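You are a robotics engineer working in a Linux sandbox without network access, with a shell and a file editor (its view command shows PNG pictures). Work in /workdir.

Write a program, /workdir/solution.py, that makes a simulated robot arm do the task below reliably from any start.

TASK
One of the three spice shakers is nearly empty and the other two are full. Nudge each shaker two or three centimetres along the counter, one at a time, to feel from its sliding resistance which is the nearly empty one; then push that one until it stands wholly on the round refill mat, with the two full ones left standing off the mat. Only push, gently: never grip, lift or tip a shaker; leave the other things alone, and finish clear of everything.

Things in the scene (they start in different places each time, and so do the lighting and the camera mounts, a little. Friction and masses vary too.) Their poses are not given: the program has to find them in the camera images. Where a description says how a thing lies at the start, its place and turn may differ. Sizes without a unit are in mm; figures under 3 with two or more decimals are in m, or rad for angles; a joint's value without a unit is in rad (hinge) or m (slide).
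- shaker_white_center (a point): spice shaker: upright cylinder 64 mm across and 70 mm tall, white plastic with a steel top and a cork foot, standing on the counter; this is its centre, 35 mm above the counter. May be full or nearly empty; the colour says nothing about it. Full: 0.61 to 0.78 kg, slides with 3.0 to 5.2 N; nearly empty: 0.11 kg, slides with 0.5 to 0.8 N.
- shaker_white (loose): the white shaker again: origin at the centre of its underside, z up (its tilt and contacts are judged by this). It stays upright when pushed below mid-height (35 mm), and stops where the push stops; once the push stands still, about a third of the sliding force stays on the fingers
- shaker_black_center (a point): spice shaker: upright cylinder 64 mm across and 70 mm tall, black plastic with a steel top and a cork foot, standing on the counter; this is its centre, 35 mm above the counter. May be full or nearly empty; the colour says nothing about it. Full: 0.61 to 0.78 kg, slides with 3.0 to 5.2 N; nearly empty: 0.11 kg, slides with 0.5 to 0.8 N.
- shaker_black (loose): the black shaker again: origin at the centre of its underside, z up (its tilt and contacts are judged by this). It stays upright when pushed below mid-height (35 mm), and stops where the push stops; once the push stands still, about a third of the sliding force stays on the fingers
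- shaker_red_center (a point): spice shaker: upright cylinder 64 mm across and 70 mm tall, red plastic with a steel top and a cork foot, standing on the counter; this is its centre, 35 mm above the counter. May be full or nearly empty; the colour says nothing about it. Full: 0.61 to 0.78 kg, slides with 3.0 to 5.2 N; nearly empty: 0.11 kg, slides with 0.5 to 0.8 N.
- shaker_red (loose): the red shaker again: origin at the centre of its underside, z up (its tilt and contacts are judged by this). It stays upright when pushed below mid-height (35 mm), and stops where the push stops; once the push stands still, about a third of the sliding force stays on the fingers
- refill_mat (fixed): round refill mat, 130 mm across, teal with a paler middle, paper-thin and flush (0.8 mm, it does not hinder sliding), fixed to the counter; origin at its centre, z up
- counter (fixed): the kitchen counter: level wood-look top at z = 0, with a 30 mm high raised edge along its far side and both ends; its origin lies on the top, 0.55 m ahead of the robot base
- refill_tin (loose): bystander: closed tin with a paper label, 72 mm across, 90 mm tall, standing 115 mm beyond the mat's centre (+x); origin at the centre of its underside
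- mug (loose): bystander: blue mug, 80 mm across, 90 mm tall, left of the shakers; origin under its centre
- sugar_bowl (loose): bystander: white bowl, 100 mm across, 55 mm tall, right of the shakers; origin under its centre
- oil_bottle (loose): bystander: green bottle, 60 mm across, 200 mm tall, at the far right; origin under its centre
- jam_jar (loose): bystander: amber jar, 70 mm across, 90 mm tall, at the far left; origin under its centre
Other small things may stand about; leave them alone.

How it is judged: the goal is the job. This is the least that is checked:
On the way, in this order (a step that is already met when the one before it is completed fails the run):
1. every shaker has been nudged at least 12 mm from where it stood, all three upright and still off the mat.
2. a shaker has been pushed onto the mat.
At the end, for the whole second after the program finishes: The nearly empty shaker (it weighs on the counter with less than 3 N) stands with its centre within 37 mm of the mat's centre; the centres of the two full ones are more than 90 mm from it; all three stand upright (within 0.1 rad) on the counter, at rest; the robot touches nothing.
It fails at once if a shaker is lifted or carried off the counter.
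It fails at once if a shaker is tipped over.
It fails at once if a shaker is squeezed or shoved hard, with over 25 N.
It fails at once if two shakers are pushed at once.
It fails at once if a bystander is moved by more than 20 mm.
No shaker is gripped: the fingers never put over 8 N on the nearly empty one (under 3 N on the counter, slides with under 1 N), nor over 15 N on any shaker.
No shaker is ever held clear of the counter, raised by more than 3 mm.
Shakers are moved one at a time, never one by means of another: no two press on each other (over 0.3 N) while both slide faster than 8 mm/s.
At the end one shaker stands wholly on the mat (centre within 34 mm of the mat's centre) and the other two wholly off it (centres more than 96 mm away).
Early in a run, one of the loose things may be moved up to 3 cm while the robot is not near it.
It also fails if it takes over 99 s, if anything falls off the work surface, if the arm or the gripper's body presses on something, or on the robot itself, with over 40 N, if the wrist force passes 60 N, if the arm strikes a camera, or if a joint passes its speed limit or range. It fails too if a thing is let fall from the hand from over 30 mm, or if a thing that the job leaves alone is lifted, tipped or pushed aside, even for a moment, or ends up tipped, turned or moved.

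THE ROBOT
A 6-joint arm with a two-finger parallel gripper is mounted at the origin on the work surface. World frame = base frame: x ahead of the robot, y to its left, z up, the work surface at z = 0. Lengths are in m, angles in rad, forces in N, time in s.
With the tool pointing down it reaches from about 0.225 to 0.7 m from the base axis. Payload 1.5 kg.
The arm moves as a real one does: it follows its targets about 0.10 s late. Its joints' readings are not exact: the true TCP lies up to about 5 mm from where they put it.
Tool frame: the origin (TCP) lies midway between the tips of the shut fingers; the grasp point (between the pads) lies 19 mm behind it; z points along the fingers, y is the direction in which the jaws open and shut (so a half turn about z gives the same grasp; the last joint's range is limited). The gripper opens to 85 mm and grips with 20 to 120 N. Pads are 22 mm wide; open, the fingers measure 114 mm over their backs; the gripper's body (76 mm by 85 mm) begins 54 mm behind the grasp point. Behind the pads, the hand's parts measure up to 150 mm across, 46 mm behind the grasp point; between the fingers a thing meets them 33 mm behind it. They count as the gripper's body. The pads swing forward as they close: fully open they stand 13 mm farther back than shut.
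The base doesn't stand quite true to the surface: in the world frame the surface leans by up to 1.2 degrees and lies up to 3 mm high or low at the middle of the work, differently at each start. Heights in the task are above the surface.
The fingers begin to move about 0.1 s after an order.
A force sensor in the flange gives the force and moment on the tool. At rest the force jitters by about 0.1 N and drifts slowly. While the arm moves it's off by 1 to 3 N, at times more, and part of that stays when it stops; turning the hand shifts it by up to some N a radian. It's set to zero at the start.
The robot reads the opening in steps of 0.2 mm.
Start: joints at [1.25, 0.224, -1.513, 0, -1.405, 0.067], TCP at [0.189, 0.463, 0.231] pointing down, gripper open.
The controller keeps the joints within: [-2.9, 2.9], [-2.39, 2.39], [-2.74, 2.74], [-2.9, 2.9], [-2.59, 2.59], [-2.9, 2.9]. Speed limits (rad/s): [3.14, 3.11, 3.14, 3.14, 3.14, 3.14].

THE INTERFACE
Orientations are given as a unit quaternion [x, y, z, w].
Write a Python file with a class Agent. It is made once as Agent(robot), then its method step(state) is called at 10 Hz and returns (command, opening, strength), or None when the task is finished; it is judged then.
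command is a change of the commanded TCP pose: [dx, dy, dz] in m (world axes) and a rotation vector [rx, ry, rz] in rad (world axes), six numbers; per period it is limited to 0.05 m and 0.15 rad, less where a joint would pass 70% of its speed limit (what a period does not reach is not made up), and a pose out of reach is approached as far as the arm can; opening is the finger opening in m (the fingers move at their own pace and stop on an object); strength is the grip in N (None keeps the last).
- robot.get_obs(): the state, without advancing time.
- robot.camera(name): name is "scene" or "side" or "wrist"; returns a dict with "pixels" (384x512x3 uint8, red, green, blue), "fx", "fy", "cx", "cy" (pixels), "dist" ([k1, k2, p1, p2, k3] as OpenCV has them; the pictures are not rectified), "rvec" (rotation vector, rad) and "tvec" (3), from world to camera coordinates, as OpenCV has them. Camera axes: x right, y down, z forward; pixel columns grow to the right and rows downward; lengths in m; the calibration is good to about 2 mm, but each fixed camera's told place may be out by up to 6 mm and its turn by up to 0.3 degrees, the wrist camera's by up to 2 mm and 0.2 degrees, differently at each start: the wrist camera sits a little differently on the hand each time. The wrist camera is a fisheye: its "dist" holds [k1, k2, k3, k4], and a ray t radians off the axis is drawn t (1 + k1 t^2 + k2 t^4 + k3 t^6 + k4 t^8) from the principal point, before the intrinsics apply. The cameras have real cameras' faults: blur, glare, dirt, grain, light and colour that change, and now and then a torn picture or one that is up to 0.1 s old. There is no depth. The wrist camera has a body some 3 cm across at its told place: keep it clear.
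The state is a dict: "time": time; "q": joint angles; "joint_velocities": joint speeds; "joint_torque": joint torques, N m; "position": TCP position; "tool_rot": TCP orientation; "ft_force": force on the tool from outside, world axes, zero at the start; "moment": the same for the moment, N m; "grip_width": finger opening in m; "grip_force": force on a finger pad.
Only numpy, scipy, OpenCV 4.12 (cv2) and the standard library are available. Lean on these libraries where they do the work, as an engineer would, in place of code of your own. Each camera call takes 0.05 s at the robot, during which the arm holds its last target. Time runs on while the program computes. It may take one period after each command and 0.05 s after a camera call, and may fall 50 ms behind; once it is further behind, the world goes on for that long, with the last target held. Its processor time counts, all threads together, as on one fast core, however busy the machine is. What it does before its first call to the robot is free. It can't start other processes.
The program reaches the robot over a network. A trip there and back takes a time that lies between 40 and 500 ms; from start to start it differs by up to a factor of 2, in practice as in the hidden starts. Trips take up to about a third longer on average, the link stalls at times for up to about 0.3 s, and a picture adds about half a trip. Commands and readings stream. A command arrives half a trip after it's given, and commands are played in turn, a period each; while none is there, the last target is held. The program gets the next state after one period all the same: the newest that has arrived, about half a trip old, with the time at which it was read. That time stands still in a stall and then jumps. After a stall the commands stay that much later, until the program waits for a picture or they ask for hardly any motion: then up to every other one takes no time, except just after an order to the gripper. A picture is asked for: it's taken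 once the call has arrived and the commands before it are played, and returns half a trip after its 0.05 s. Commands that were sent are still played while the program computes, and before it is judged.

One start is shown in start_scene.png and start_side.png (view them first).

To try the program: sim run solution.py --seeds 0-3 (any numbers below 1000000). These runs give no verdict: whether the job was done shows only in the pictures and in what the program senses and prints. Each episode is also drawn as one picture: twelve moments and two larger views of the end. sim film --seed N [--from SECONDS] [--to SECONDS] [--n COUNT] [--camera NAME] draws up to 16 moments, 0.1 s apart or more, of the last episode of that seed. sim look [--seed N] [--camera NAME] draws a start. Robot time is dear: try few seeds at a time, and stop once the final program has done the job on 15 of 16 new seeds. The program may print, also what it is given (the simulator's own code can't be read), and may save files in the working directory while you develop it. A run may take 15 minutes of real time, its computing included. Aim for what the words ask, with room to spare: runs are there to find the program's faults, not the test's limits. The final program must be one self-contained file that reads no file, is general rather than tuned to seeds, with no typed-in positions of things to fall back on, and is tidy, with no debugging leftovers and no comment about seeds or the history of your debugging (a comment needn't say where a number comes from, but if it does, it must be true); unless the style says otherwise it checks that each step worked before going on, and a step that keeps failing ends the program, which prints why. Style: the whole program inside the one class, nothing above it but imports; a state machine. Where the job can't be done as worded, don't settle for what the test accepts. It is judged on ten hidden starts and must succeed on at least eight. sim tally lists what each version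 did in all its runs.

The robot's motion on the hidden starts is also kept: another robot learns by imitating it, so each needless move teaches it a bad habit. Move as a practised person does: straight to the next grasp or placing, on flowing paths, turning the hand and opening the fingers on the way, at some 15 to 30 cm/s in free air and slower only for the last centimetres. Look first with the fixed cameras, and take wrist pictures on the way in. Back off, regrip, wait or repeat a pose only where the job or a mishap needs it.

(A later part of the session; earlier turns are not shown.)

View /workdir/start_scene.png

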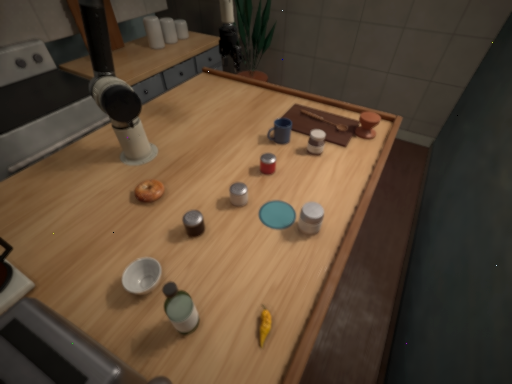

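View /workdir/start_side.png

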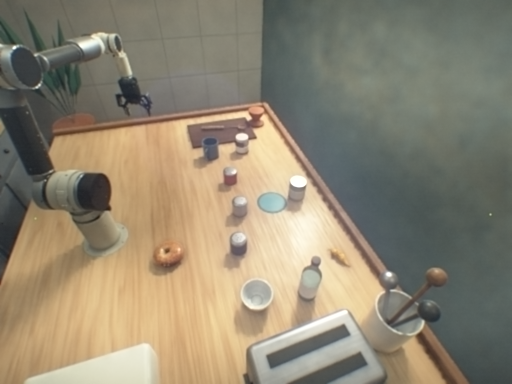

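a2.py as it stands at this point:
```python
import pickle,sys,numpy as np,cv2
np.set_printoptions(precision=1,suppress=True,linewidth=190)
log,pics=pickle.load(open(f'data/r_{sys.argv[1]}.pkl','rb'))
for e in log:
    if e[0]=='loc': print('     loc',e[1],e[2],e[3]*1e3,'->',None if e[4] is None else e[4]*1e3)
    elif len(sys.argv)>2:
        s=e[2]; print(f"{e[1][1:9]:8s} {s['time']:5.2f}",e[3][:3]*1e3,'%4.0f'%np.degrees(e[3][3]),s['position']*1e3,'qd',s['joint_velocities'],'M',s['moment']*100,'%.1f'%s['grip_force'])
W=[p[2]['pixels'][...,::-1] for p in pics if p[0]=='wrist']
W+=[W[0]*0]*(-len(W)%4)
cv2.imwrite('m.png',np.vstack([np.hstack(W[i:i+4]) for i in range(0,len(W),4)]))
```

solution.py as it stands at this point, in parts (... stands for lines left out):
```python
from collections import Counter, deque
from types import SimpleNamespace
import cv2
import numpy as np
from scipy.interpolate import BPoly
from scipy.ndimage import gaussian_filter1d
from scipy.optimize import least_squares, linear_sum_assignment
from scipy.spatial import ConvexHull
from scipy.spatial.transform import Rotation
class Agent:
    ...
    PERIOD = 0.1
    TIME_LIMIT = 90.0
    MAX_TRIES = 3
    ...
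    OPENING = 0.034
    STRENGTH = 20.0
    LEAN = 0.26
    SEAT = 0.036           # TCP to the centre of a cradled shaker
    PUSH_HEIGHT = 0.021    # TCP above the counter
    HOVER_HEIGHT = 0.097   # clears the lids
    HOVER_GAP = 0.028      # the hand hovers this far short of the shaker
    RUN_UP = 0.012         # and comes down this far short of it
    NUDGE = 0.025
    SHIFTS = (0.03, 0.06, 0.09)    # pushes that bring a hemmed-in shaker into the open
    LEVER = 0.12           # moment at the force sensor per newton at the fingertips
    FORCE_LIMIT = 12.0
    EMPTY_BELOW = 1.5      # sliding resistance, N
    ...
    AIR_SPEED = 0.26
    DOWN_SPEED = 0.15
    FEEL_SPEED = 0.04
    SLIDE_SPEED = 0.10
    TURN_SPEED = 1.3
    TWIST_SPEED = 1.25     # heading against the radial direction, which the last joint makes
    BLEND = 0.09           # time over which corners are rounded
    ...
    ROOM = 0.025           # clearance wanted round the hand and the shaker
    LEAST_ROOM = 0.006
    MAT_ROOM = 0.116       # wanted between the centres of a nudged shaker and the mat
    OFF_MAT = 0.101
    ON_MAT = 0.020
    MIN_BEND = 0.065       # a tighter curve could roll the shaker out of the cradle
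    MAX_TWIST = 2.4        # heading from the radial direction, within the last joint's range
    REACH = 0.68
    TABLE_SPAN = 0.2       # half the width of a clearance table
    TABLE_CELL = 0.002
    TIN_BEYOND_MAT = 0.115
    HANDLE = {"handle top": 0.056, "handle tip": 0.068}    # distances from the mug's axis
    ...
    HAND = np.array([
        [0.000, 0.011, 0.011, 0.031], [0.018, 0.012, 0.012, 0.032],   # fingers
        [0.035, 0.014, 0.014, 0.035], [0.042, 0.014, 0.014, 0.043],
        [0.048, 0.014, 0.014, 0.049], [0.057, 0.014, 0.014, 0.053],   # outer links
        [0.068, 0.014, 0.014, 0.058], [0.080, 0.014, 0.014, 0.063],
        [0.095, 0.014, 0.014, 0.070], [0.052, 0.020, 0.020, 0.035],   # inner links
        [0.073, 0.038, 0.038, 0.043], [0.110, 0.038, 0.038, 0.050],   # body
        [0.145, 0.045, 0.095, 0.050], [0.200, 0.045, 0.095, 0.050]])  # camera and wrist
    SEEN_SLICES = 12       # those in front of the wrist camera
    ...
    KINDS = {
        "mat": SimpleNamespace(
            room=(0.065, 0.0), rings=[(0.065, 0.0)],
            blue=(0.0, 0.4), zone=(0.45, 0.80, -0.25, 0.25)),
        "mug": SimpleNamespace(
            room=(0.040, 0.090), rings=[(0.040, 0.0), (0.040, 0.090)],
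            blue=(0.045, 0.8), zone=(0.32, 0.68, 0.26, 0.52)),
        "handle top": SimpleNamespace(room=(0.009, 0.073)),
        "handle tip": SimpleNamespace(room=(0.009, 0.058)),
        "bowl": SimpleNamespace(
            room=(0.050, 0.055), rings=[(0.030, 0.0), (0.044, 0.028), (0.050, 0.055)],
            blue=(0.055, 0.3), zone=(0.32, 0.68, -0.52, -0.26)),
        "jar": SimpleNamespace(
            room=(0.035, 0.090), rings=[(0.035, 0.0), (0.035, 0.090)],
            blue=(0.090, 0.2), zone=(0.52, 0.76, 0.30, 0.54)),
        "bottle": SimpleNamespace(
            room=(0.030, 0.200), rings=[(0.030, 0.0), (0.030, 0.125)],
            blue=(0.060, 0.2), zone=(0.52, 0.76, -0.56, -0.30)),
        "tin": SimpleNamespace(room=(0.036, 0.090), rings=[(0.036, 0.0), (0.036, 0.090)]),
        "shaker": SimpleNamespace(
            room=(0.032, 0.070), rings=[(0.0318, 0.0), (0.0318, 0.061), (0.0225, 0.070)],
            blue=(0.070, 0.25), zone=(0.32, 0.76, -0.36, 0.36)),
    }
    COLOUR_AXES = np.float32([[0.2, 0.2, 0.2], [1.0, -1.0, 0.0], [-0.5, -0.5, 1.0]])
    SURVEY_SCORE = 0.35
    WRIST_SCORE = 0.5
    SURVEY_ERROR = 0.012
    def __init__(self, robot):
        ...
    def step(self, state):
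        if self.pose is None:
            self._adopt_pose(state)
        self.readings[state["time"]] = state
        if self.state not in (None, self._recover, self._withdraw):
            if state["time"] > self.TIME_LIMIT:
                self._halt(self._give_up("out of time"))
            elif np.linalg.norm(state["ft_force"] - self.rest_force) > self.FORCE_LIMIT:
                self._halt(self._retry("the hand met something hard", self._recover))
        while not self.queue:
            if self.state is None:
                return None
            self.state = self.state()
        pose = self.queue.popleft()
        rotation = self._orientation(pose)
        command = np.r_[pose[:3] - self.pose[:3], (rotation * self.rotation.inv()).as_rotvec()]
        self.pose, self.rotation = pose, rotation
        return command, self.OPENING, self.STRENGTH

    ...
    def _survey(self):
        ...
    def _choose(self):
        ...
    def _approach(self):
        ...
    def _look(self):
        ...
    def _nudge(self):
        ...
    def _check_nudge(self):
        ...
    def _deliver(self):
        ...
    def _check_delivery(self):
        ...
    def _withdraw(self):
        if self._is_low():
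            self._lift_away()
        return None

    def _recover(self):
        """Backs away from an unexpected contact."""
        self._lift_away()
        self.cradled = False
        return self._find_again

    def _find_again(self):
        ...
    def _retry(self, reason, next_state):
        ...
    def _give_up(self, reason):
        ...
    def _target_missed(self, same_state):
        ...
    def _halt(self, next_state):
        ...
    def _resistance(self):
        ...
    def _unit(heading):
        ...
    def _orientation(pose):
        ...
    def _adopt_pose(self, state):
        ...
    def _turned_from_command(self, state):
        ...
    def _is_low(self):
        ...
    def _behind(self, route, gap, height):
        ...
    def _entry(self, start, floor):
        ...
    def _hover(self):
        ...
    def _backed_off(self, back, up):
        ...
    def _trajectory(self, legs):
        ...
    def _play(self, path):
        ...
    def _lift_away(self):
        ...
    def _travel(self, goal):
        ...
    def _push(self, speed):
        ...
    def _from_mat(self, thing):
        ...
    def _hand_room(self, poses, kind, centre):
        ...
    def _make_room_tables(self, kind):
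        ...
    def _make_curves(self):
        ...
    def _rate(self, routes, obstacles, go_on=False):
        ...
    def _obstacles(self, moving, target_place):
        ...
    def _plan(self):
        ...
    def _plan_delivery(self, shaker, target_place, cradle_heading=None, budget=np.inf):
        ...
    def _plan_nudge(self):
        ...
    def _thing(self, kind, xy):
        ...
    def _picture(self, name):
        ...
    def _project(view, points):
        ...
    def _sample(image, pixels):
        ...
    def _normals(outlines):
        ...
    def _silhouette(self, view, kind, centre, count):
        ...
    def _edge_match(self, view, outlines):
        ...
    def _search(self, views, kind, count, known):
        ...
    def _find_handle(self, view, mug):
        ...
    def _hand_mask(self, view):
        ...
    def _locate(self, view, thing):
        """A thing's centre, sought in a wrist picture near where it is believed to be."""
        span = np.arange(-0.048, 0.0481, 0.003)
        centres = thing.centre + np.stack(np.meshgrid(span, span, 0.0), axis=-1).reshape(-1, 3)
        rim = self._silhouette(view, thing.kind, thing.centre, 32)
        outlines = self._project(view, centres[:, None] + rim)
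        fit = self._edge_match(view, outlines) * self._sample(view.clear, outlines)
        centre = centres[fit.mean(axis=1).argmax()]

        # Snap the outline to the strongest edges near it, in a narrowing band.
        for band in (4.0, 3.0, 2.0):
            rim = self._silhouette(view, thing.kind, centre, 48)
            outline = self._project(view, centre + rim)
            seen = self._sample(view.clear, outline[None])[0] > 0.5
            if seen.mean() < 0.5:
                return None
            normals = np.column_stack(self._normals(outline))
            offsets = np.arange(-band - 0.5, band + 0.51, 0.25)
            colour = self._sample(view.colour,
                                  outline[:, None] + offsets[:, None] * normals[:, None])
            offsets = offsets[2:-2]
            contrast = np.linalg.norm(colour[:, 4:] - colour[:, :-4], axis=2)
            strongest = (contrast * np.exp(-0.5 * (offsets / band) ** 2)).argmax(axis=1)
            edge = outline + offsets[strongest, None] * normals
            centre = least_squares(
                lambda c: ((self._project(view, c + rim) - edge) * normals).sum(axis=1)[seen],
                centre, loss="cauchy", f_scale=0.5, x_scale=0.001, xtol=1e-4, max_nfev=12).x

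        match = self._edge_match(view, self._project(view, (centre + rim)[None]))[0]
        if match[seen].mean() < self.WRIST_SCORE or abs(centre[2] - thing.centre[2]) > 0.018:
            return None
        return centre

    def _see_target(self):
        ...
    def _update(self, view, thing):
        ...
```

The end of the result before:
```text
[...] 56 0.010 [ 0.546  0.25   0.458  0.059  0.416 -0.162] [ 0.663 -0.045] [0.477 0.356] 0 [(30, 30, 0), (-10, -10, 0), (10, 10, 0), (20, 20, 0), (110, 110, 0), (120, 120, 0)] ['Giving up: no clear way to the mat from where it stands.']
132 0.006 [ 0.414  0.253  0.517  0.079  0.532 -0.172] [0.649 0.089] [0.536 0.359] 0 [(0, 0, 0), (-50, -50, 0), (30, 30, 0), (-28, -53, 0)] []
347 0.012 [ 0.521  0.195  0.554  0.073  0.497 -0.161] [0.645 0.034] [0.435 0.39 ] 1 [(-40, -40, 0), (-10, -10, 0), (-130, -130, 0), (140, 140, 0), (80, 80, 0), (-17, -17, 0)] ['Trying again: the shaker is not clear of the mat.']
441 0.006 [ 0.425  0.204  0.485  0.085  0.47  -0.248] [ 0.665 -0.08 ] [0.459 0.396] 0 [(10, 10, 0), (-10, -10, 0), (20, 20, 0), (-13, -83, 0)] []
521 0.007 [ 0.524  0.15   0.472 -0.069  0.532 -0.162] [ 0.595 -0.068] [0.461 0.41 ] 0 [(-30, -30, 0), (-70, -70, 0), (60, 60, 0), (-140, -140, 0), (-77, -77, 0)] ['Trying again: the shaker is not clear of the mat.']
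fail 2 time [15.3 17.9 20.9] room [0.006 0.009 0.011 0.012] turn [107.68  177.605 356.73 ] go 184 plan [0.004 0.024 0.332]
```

```bash
cd /workdir; cat solution.py hook.txt > dev.py; sim run dev.py --seeds 5 | grep -v "plan _approach"; sim run dev.py --seeds 7-11 | grep -v "plan _approach"
```

```text
seed 5: ran (23.73 s, 0.44 s of it while the program computed)
  peaks (forces smoothed over 0.04 s; joint_speed as a share of its limit): {'wrist_N': 5.07, 'joint_speed': 0.47}
  printed:
       plan _look 20>20 room 15
    The left shaker slid 26 mm with 0.6 N and stands 256 mm from the mat's centre.
       plan _look 50>50 room 25
    The middle shaker slid 27 mm with 3.0 N and stands 115 mm from the mat's centre.
       plan _look 60>60 room 25
    The right shaker slid 26 mm with 3.7 N and stands 226 mm from the mat's centre.
    The left shaker is the nearly empty one.
       plan _look 12>-78 room 9
    Done: the left shaker stands 3 mm from the mat's centre.
    data/r_c02d9a3b.pkl
seed 5 drawn, picture: /workdir/pics/film_22_5.png
1 run
seed 7: ran (22.69 s, 0.09 s of it while the program computed)
  peaks (forces smoothed over 0.04 s; joint_speed as a share of its limit): {'wrist_N': 4.21, 'joint_speed': 0.59}
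  printed:
       plan _look 10>10 room 25
    The left shaker slid 25 mm with 0.5 N and stands 179 mm from the mat's centre.
       plan _look 30>30 room 25
    The middle shaker slid 23 mm with 3.0 N and stands 210 mm from the mat's centre.
       plan _look 70>70 room 22
    The right shaker slid 24 mm with 2.7 N and stands 313 mm from the mat's centre.
    The left shaker is the nearly empty one.
       plan _look -27>-27 room 25
    Done: the left shaker stands 1 mm from the mat's centre.
    data/r_3912f835.pkl
seed 8: ran (21.64 s, 0.15 s of it while the program computed)
  peaks (forces smoothed over 0.04 s; joint_speed as a share of its limit): {'wrist_N': 2.43, 'joint_speed': 0.48}
  printed:
       plan _look 0>0 room 25
    The left shaker slid 25 mm with 2.3 N and stands 188 mm from the mat's centre.
       plan _look 30>30 room 25
    The middle shaker slid 24 mm with 2.5 N and stands 219 mm from the mat's centre.
       plan _look 40>40 room 25
    The right shaker slid 24 mm with 0.3 N and stands 374 mm from the mat's centre.
    The right shaker is the nearly empty one.
    Done: the right shaker stands 1 mm from the mat's centre.
    data/r_d52987ec.pkl
seed 9: ran (18.26 s, 0.07 s of it while the program computed)
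  peaks (forces smoothed over 0.04 s; joint_speed as a share of its limit): {'wrist_N': 1.84, 'joint_speed': 0.6}
  printed:
       plan _look -10>-10 room 25
    The left shaker slid 25 mm with 2.6 N and stands 317 mm from the mat's centre.
       plan _look -10>-10 room 25
    The middle shaker slid 24 mm with 2.5 N and stands 208 mm from the mat's centre.
       plan _look 40>40 room 25
    The right shaker slid 25 mm with 0.4 N and stands 160 mm from the mat's centre.
    The right shaker is the nearly empty one.
    Done: the right shaker stands 2 mm from the mat's centre.
    data/r_643df7b7.pkl
seed 10: ran (19.68 s, 0.1 s of it while the program computed)
  peaks (forces smoothed over 0.04 s; joint_speed as a share of its limit): {'wrist_N': 2.05, 'joint_speed': 0.5}
  printed:
       plan _look 10>10 room 25
    The left shaker slid 23 mm with 2.6 N and stands 339 mm from the mat's centre.
       plan _look 0>0 room 25
    The middle shaker slid 23 mm with 2.7 N and stands 220 mm from the mat's centre.
       plan _look 30>30 room 25
    The right shaker slid 25 mm with 0.3 N and stands 288 mm from the mat's centre.
    The right shaker is the nearly empty one.
    Done: the right shaker stands 3 mm from the mat's centre.
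    data/r_e21de7e4.pkl
seed 11: ran (19.8 s, 0.09 s of it while the program computed)
  peaks (forces smoothed over 0.04 s; joint_speed as a share of its limit): {'wrist_N': 1.93, 'joint_speed': 0.57}
  printed:
       plan _look -30>-30 room 25
    The left shaker slid 22 mm with 2.6 N and stands 273 mm from the mat's centre.
       plan _look 50>50 room 25
    The middle shaker slid 23 mm with 2.4 N and stands 119 mm from the mat's centre.
       plan _look 40>40 room 25
    The right shaker slid 23 mm with 0.4 N and stands 149 mm from the mat's centre.
    The right shaker is the nearly empty one.
    Done: the right shaker stands 2 mm from the mat's centre.
    data/r_e8989080.pkl
seed 7 drawn, picture: /workdir/pics/film_27_7.png
seed 8 drawn, picture: /workdir/pics/film_27_8.png
seed 9 drawn, picture: /workdir/pics/film_27_9.png
seed 10 drawn, picture: /workdir/pics/film_27_10.png
seed 11 drawn, picture: /workdir/pics/film_27_11.png
5 run
```

```bash
cd /workdir; sim film --seed 5 --from 16 --to 22.5 --n 12 --camera wrist; cat > a5.py <<'E'
import pickle,glob,numpy as np
from solution import Agent
np.set_printoptions(precision=0,suppress=True,linewidth=190)
class R:
    def camera(s,n): return s.c[n]
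r=R();a=Agent(r)
for f in sorted(glob.glob('data/r_*.pkl')):
    log,pics=pickle.load(open(f,'rb'))
    J=[(e[1],e[2],(e[4]-e[3])*1e3) for e in log if e[0]=='loc' and e[4] is not None and np.linalg.norm((e[4]-e[3])[:2])>.016]
    out=[]
    for P in (pics[:2],pics[-3:-1]):
        r.c={p[0]:p[2] for p in P}; V=[a._picture(n) for n in('scene','side')]; F=[]
        for k in ("mat","mug","bowl","jar","bottle"): F+=a._search(V,k,1,F)
        out.append({t.kind:t.centre[:2] for t in F})
    print(f[7:15],'pics',len(pics),'jumps',J,'moved',{k:round(float(np.linalg.norm(out[0][k]-out[1][k])*1e3)) for k in out[0] if k in out[1] and np.linalg.norm(out[0][k]-out[1][k])>.001})
log,pics=pickle.load(open('data/r_c02d9a3b.pkl','rb'))
np.set_printoptions(precision=2)
for e in log:
    if e[0]=='st' and e[1]=='_check_delivery': print(round(e[2]['time'],1),e[2]['position'],e[2]['moment'],round(e[2]['grip_force'],2))
E
python3 a5.py; ls -t pics | head -1
```

```text
picture: /workdir/pics/part_0_5.png
38736812 pics 13 jumps [] moved {'mat': 6, 'mug': 8, 'jar': 13}
3912f835 pics 14 jumps [(2, 'mug', array([  5., -16.,   4.]))] moved {'mat': 6, 'mug': 8, 'jar': 8}
5ebb4c5e pics 14 jumps [(2, 'mug', array([ 13., -20.,   2.])), (3, 'mat', array([ 11., -14.,  -3.]))] moved {'bottle': 6}
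643df7b7 pics 13 jumps [(5, 'right shaker', array([  9., -15.,   1.]))] moved {'jar': 8}
93ebc12d pics 13 jumps [] moved {'mug': 6, 'bowl': 6}
ab529f47 pics 14 jumps [] moved {'mat': 6, 'jar': 13, 'bottle': 6}
c02d9a3b pics 14 jumps [(2, 'mug', array([  9., -21.,   2.]))] moved {'mug': 13, 'jar': 164}
c1d25bde pics 14 jumps [(2, 'mug', array([ 13., -16.,  -4.]))] moved {'mat': 6, 'jar': 12}
cd74e004 pics 14 jumps [] moved {'mat': 8, 'jar': 6}
d52987ec pics 13 jumps [] moved {'mat': 6, 'jar': 8}
e21de7e4 pics 13 jumps [(2, 'mug', array([ -2., -19.,   4.])), (3, 'middle shaker', array([  1., -19.,  -1.]))] moved {'mat': 6, 'jar': 12}
e8989080 pics 13 jumps [(4, 'mug', array([-14.,  26.,  -3.]))] moved {'mug': 19, 'jar': 19}
15.7 [0.42 0.28 0.11] [-0.13  0.12 -0.  ] 0.0
16.0 [0.41 0.28 0.1 ] [-0.08  0.11 -0.01] 0.0
16.1 [0.41 0.28 0.1 ] [-0.09  0.11 -0.02] 0.0
16.2 [0.41 0.28 0.1 ] [-0.14  0.12 -0.02] 0.0
16.3 [0.42 0.28 0.09] [-0.08  0.08 -0.01] 0.0
16.4 [0.42 0.28 0.08] [-0.08  0.11 -0.02] 0.0
16.5 [0.42 0.28 0.07] [-0.07  0.1  -0.02] 0.0
16.6 [0.42 0.28 0.05] [-0.05  0.09 -0.03] 0.0
16.7 [0.42 0.28 0.04] [-0.05  0.14 -0.  ] 0.0
16.8 [0.43 0.28 0.03] [-0.13  0.17  0.01] 0.0
16.9 [0.43 0.28 0.02] [-0.06  0.17 -0.01] 0.0
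17.0 [0.44 0.28 0.02] [-0.1   0.12 -0.  ] 0.0
17.1 [0.44 0.28 0.02] [-0.15  0.23  0.01] 0.13
17.2 [0.45 0.29 0.02] [-0.09  0.18 -0.01] 0.17
17.3 [0.46 0.29 0.02] [-0.11  0.2  -0.01] 0.24
17.4 [0.46 0.29 0.02] [-0.08  0.18 -0.02] 0.25
17.5 [0.47 0.29 0.02] [-0.07  0.16 -0.02] 0.26
17.6 [0.48 0.3  0.02] [-0.09  0.14 -0.03] 0.27
17.7 [0.49 0.3  0.02] [-0.05  0.15 -0.03] 0.28
17.8 [0.5  0.3  0.02] [-0.02  0.16 -0.03] 0.29
17.9 [0.51 0.3  0.02] [-0.03  0.12 -0.05] 0.27
18.0 [0.52 0.3  0.02] [ 0.04  0.12 -0.04] 0.29
18.1 [0.53 0.3  0.02] [ 0.01  0.1  -0.06] 0.29
18.2 [0.54 0.3  0.02] [ 0.07  0.09 -0.04] 0.28
18.3 [0.55 0.3  0.02] [ 0.08  0.05 -0.07] 0.19
18.4 [0.56 0.29 0.02] [ 0.11  0.04 -0.05] 0.15
18.5 [0.57 0.29 0.02] [ 0.14 -0.01 -0.07] 0.17
18.6 [0.58 0.28 0.02] [ 0.11  0.   -0.07] 0.17
18.7 [0.59 0.27 0.02] [ 0.08 -0.01 -0.08] 0.16
18.8 [0.59 0.27 0.02] [ 0.09 -0.07 -0.1 ] 0.16
18.9 [0.6  0.26 0.02] [ 0.12 -0.07 -0.09] 0.17
19.0 [0.6  0.25 0.02] [ 0.12 -0.06 -0.07] 0.15
19.1 [0.6  0.24 0.02] [ 0.12 -0.07 -0.08] 0.14
19.2 [0.61 0.23 0.02] [ 0.12 -0.05 -0.08] 0.14
19.3 [0.61 0.22 0.02] [ 0.11 -0.1  -0.09] 0.14
19.4 [0.62 0.21 0.02] [ 0.14 -0.1  -0.08] 0.14
19.5 [0.62 0.2  0.02] [ 0.08 -0.07 -0.1 ] 0.14
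19.6 [0.62 0.19 0.02] [ 0.12 -0.11 -0.09] 0.14
19.7 [0.62 0.18 0.02] [ 0.09 -0.1  -0.1 ] 0.14
19.8 [0.63 0.18 0.02] [ 0.11 -0.1  -0.08] 0.14
19.9 [0.63 0.17 0.02] [ 0.1  -0.1  -0.07] 0.19
20.0 [0.63 0.16 0.02] [ 0.09 -0.12 -0.08] 0.3
20.1 [0.63 0.16 0.02] [ 0.11 -0.08 -0.08] 0.23
20.2 [0.63 0.15 0.02] [ 0.13 -0.11 -0.08] 0.15
20.3 [0.63 0.15 0.02] [ 0.11 -0.11 -0.11] 0.16
20.4 [0.64 0.15 0.02] [ 0.09 -0.06 -0.09] 0.15
20.5 [0.64 0.14 0.02] [ 0.09 -0.13 -0.09] 0.14
20.6 [0.64 0.14 0.02] [ 0.1  -0.14 -0.1 ] 0.14
part_0_5.png
```

View /workdir/pics/part_0_5.png

```bash
cd /workdir; python3 a2.py c02d9a3b | grep -E "mug|jar"; echo; python3 a2.py e8989080 | grep -E "mug|jar|left"; echo;  python3 a2.py e21de7e4 | grep -E "middle"; echo; python3 a2.py 643df7b7 | grep right; python3 a2.py e8989080 >/dev/null
```

View /workdir/m.png

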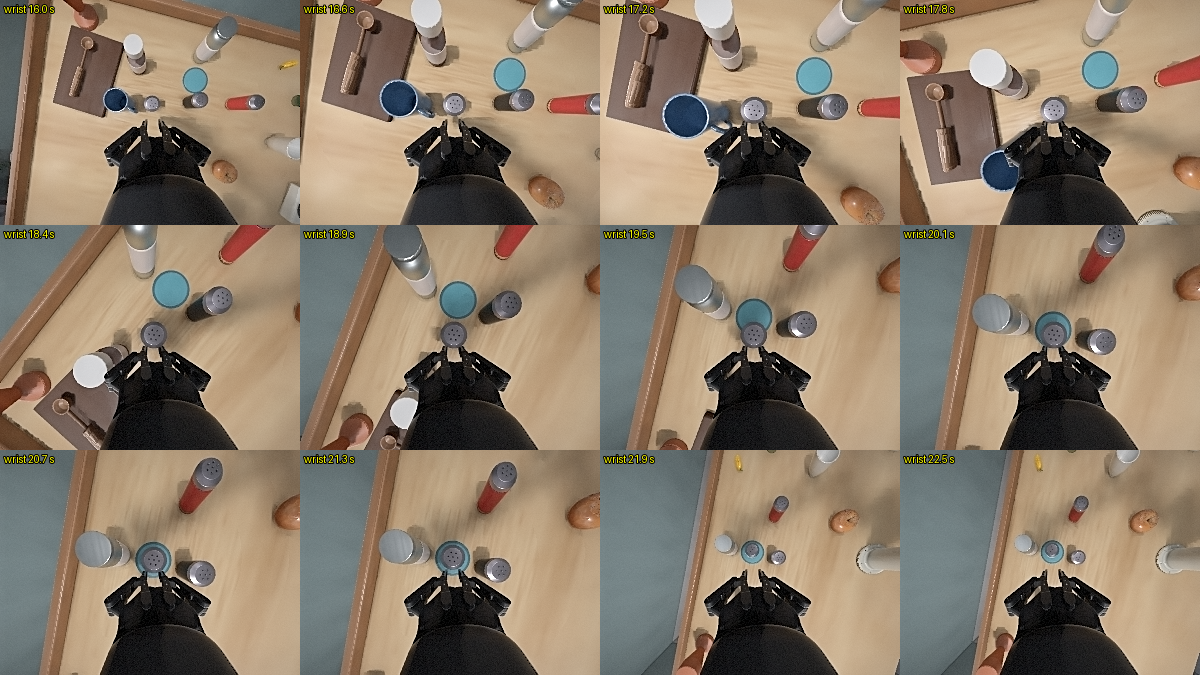

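```text
     loc 2 mug [452. 428.   0.] -> [460.6 406.8   1.6]
     loc 3 mug [460.6 406.8   1.6] -> [457.9 410.3   5. ]
     loc 4 mug [457.9 410.3   5. ] -> [457.7 410.    5.9]
     loc 4 jar [640. 390.   0.] -> None
     loc 9 mug [457.7 410.    5.9] -> [457.4 410.1   4.2]
     loc 9 jar [640. 390.   0.] -> [649.4 391.3  -7.5]

     loc 2 mug [494. 404.   0.] -> [500.7 401.7 -10.7]
     loc 3 left shaker [554. 228.   0.] -> [555.7 237.9  -7.2]
     loc 3 mug [500.7 401.7 -10.7] -> None
     loc 3 jar [616. 414.   0.] -> None
     loc 4 left shaker [577.4 225.4  -7.2] -> [574.8 226.8  -4.5]
     loc 4 mug [500.7 401.7 -10.7] -> [487.  428.  -13.8]
     loc 4 jar [616. 414.   0.] -> [615.9 428.9 -11.1]
     loc 5 left shaker [574.8 226.8  -4.5] -> [580.5 235.1  -8. ]
     loc 6 left shaker [574.8 226.8  -4.5] -> [578.9 232.1  -4.7]

     loc 3 middle shaker [446.   0.   0.] -> [446.7 -19.2  -0.6]
     loc 4 middle shaker [446.7 -19.2  -0.6] -> [445.  -20.3   1.9]
     loc 5 middle shaker [445.  -20.3   1.9] -> [447.   -9.1   0.9]
     loc 6 middle shaker [472.   -9.1   0.9] -> [470.4  -8.5   2.6]
     loc 7 middle shaker [470.4  -8.5   2.6] -> [472.9  -1.1   2.7]
     loc 8 middle shaker [470.4  -8.5   2.6] -> [470.8  -6.1   4.3]
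     loc 9 middle shaker [470.4  -8.5   2.6] -> [469.5  -8.6   4.1]

     loc 5 right shaker [ 524. -162.    0.] -> [ 532.5 -176.9    0.8]
     loc 6 right shaker [ 532.5 -176.9    0.8] -> [ 531.5 -178.2    1.9]
     loc 7 right shaker [ 531.5 -178.2    1.9] -> [ 532.7 -169.8    2.1]
     loc 8 right shaker [ 551.9 -153.7    2.1] -> [ 552.4 -155.1    3. ]
     loc 9 right shaker [674.3 -51.4   1.9] -> [674.7 -53.    0.9]
```

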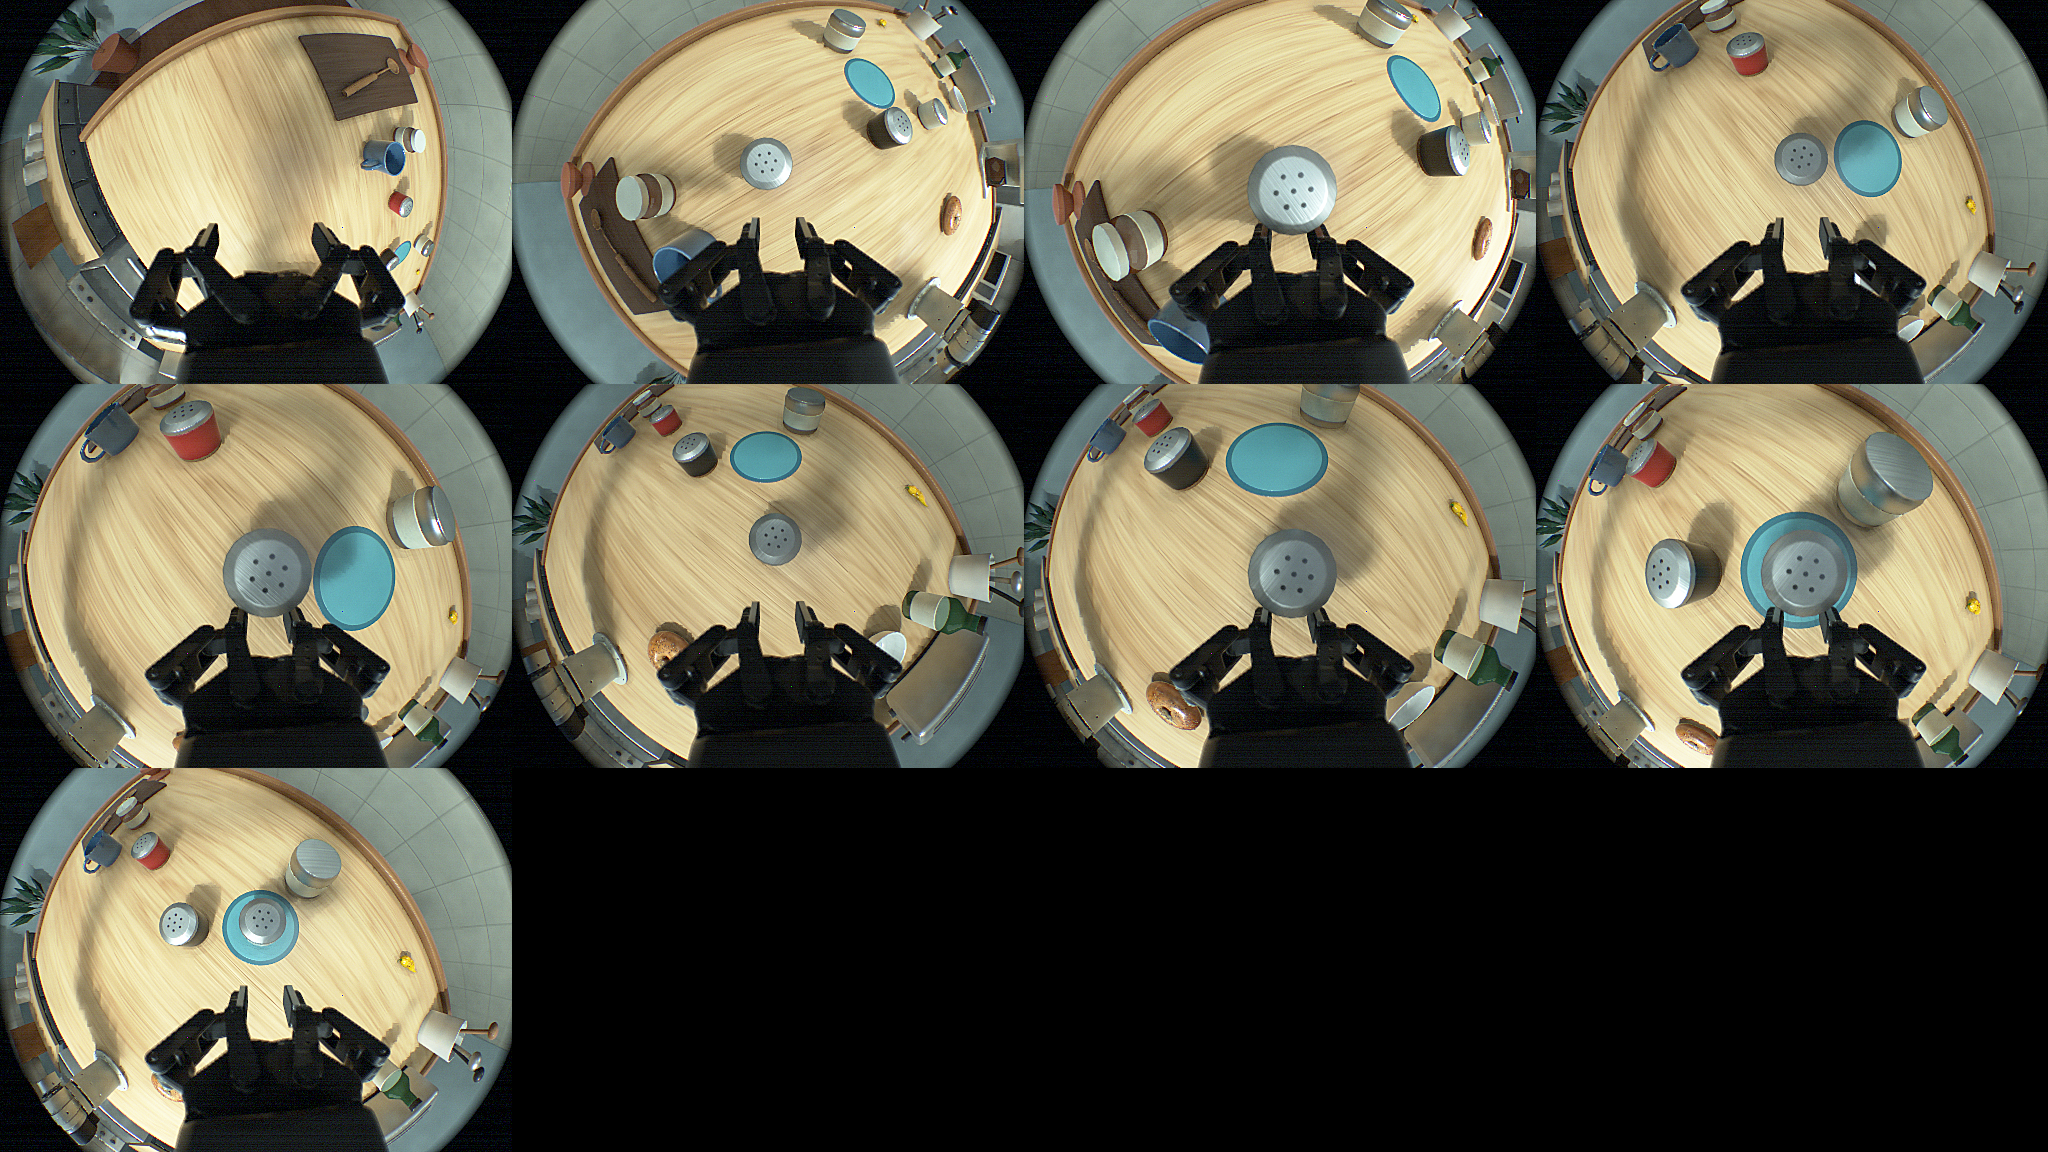

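```bash
cd /workdir; python3 - <<'E'
import pickle,numpy as np,cv2
rows=[]
for f in ('c02d9a3b','e8989080'):
    log,pics=pickle.load(open(f'data/r_{f}.pkl','rb')); row=[]
    for k in (0,-3,1,-2):
        c=pics[k][2]; print(c['rvec'],c['tvec'])
        c0=pics[0 if k in(0,-3) else 1][2]; K=np.array([[c['fx'],0,c['cx']],[0,c['fy'],c['cy']],[0,0,1]])
        u,v=cv2.projectPoints(np.array([[.55,.3,0.03]]),c0['rvec'],c0['tvec'],K,c['dist'])[0].ravel().astype(int)
        im=cv2.resize(c['pixels'][v-55:v+55,u-55:u+55,::-1],None,fx=4,fy=4,interpolation=cv2.INTER_CUBIC); im[::40,::4]=(0,255,0); im[::4,::40]=(0,255,0); row.append(im)
    rows.append(np.hstack(row))
cv2.imwrite('m.png',np.vstack(rows))
E
```

View /workdir/m.png

```text
[ 2.32560515  0.57020831 -0.19935617] [-0.53883096 -0.17639013  1.13796981]
[ 2.32560515  0.57020831 -0.19935617] [-0.53883096 -0.17639013  1.13796981]
[ 2.30337642 -0.42903703  0.14796202] [-0.55702387  0.20195796  1.0533358 ]
[ 2.30337642 -0.42903703  0.14796202] [-0.55702387  0.20195796  1.0533358 ]
[ 2.36418509  0.61445795 -0.22561408] [-0.50091693 -0.18894619  1.12573916]
[ 2.36418509  0.61445795 -0.22561408] [-0.50091693 -0.18894619  1.12573916]
[ 2.35614695 -0.33522472  0.14351112] [-0.55210467  0.15647241  1.09356699]
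[ 2.35614695 -0.33522472  0.14351112] [-0.55210467  0.15647241  1.09356699]
```

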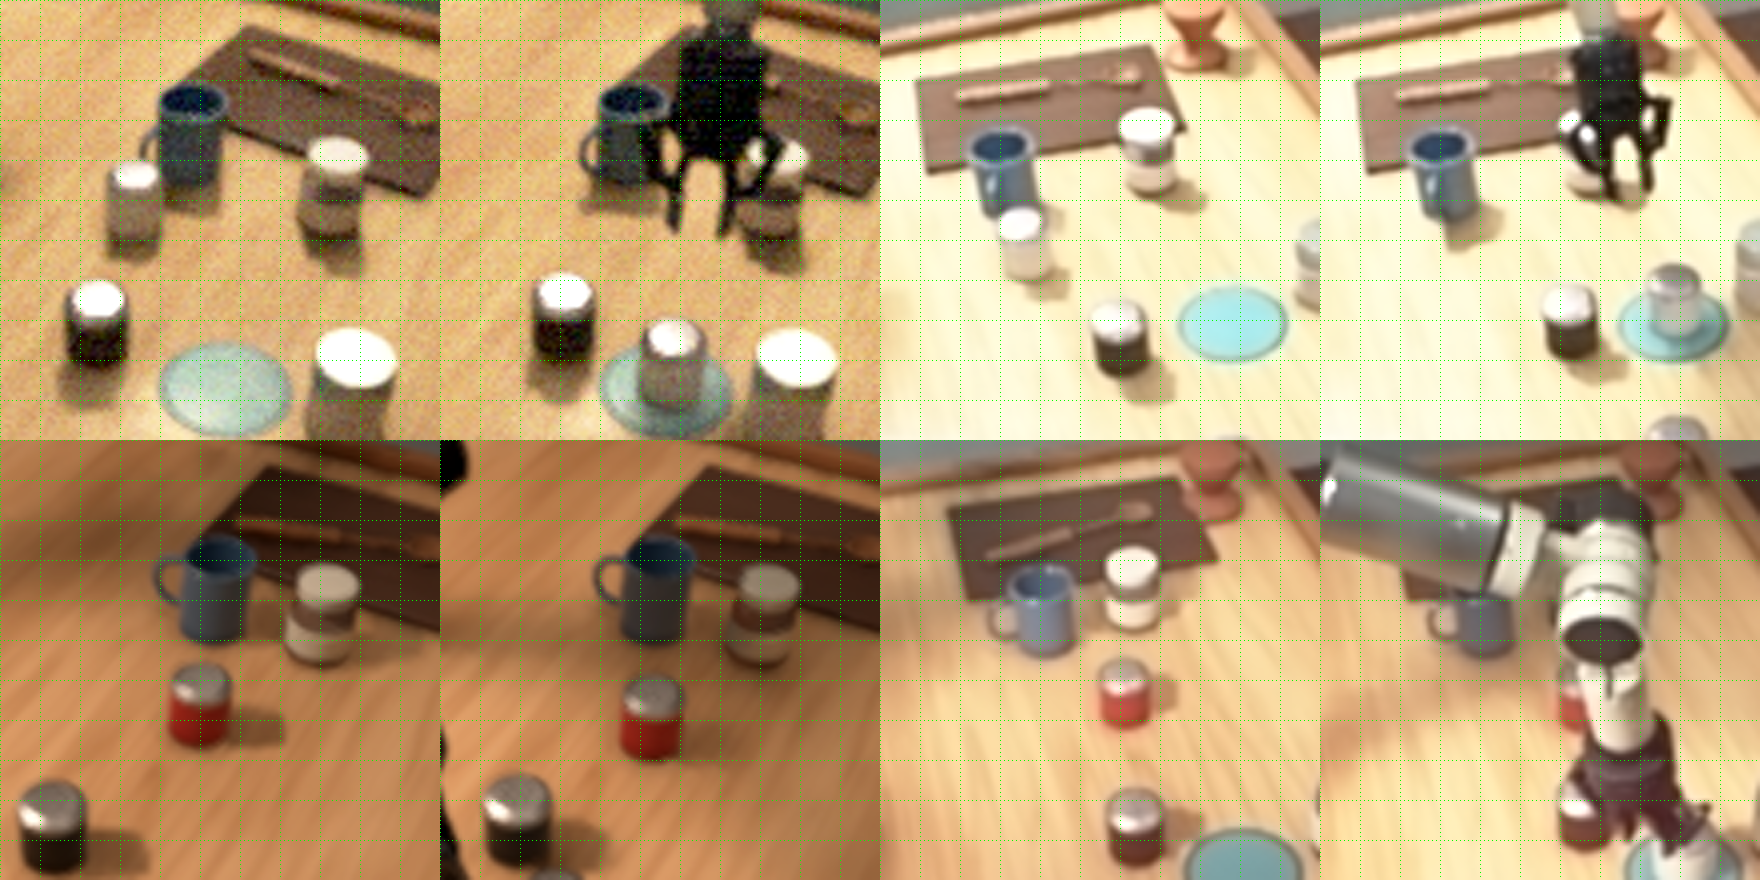

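```bash
cd /workdir; python3 - <<'E'
s=open('solution.py').read()
def rep(a,b):
    global s
    assert s.count(a)==1,a
    s=s.replace(a,b)
rep('''            seen = self._sample(view.clear, outline[None])[0] > 0.5
            if seen.mean() < 0.5:
''','''            seen = self._sample(view.clear, outline[None])[0] > 0.5
            if seen.mean() < (0.5 if thing is self.target or thing is self.mat else 0.8):
''')
rep("> 0.018:","> 0.025:")
rep("if self.state not in (None, self._recover, self._withdraw):","if self.state not in (None, self._find_again):    # not while backing away")
rep('''        self._lift_away()
        self.cradled = False
        return self._find_again
''','''        self._lift_away()
        return self._find_again
''')
open('solution.py','w').write(s)
E
cat > a6.py <<'E'
import pickle,glob,numpy as np,cv2
src=open('solution.py').read().replace("        if match[seen].mean() <","        LOG.append(float(match[seen].mean()))\n        if match[seen].mean() <")
LOG=[];g={'LOG':LOG};exec(src,g);Agent=g['Agent']
class R:
    def camera(s,n): return s.c
r=R();a=Agent(r);rng=np.random.default_rng(0)
res={k:[] for k in('off45','noise','blur','tear','empty')};sc=[]
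for f in sorted(glob.glob('data/r_*.pkl')):
    log,pics=pickle.load(open(f,'rb'))
    S=[e for e in log if e[0]=='st']; W=[p for p in pics if p[1].startswith(('_look','_check'))]
    mx=0
    for e in S:
        b=[p[3]['ft_force'] for p in W if p[3]['time']<=e[2]['time']]
        mx=max(mx,np.linalg.norm(e[2]['ft_force']-(b[-1] if b else 0)))
    print(f[7:15],'max dF %.1f'%mx,end='; ')
    first={}
    for e in log:
        if e[0]=='loc' and pics[e[1]][1]!='_survey': first.setdefault(e[1],e)
    for k,e in first.items():
        a._adopt_pose(pics[k][3]); t=a.target=a._thing('shaker',[0,0]); c0=pics[k][2]
        def test(key,px,off):
            r.c=dict(c0,pixels=np.clip(px,0,255).astype(np.uint8)); v=a._picture('wrist'); h=rng.uniform(0,6.28)
            t.centre=e[4]*[1,1,0]+off*np.array([np.cos(h),np.sin(h),0]); c=a._locate(v,t)
            res[key].append(np.nan*np.ones(3) if c is None else (c-e[4])*1e3)
        p=c0['pixels'].astype(float)
        test('off45',p,.045); sc.append(LOG[-1])
        test('noise',p+rng.normal(0,8,p.shape),.01); test('blur',cv2.GaussianBlur(p,(0,0),1.8),.01)
        q=p.copy(); y=rng.integers(140,200); q[y:]=np.roll(q[y:],12,1); test('tear',q,.01); test('empty',p,.085)
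print('\nscores',np.percentile(sc,[0,5,50]))
for k,v in res.items():
    v=np.array(v); ok=~np.isnan(v[:,0]); print(k,len(v),'rejected',(~ok).sum(),'xy err',np.percentile(np.linalg.norm(v[ok,:2],axis=1),[50,95,100]).round(1) if ok.any() else '','z',np.percentile(v[ok,2],[0,50,100]).round(1) if ok.any() else '')
E
python3 a6.py
```

```text
38736812 max dF 6.8; 3912f835 max dF 5.3; 5ebb4c5e max dF 9.7; 643df7b7 max dF 4.7; 93ebc12d max dF 6.3; ab529f47 max dF 5.9; c02d9a3b max dF 5.8; c1d25bde max dF 5.3; cd74e004 max dF 4.5; d52987ec max dF 5.0; e21de7e4 max dF 4.4; e8989080 max dF 5.3; 
scores [0.21112499 0.64837389 0.9205375 ]
off45 90 rejected 2 xy err [0.1 0.1 0.2] z [-0.4  0.   0.6]
noise 90 rejected 1 xy err [0.1 0.2 0.3] z [-0.5  0.   0.7]
blur 90 rejected 0 xy err [0.1 0.2 0.3] z [-0.9 -0.1  0.4]
tear 90 rejected 14 xy err [ 0.5 14.4 17.3] z [-2.1  0.2  5. ]
empty 90 rejected 88 xy err [141.8 149.8 150.7] z [-2.9 -0.7  1.5]
```

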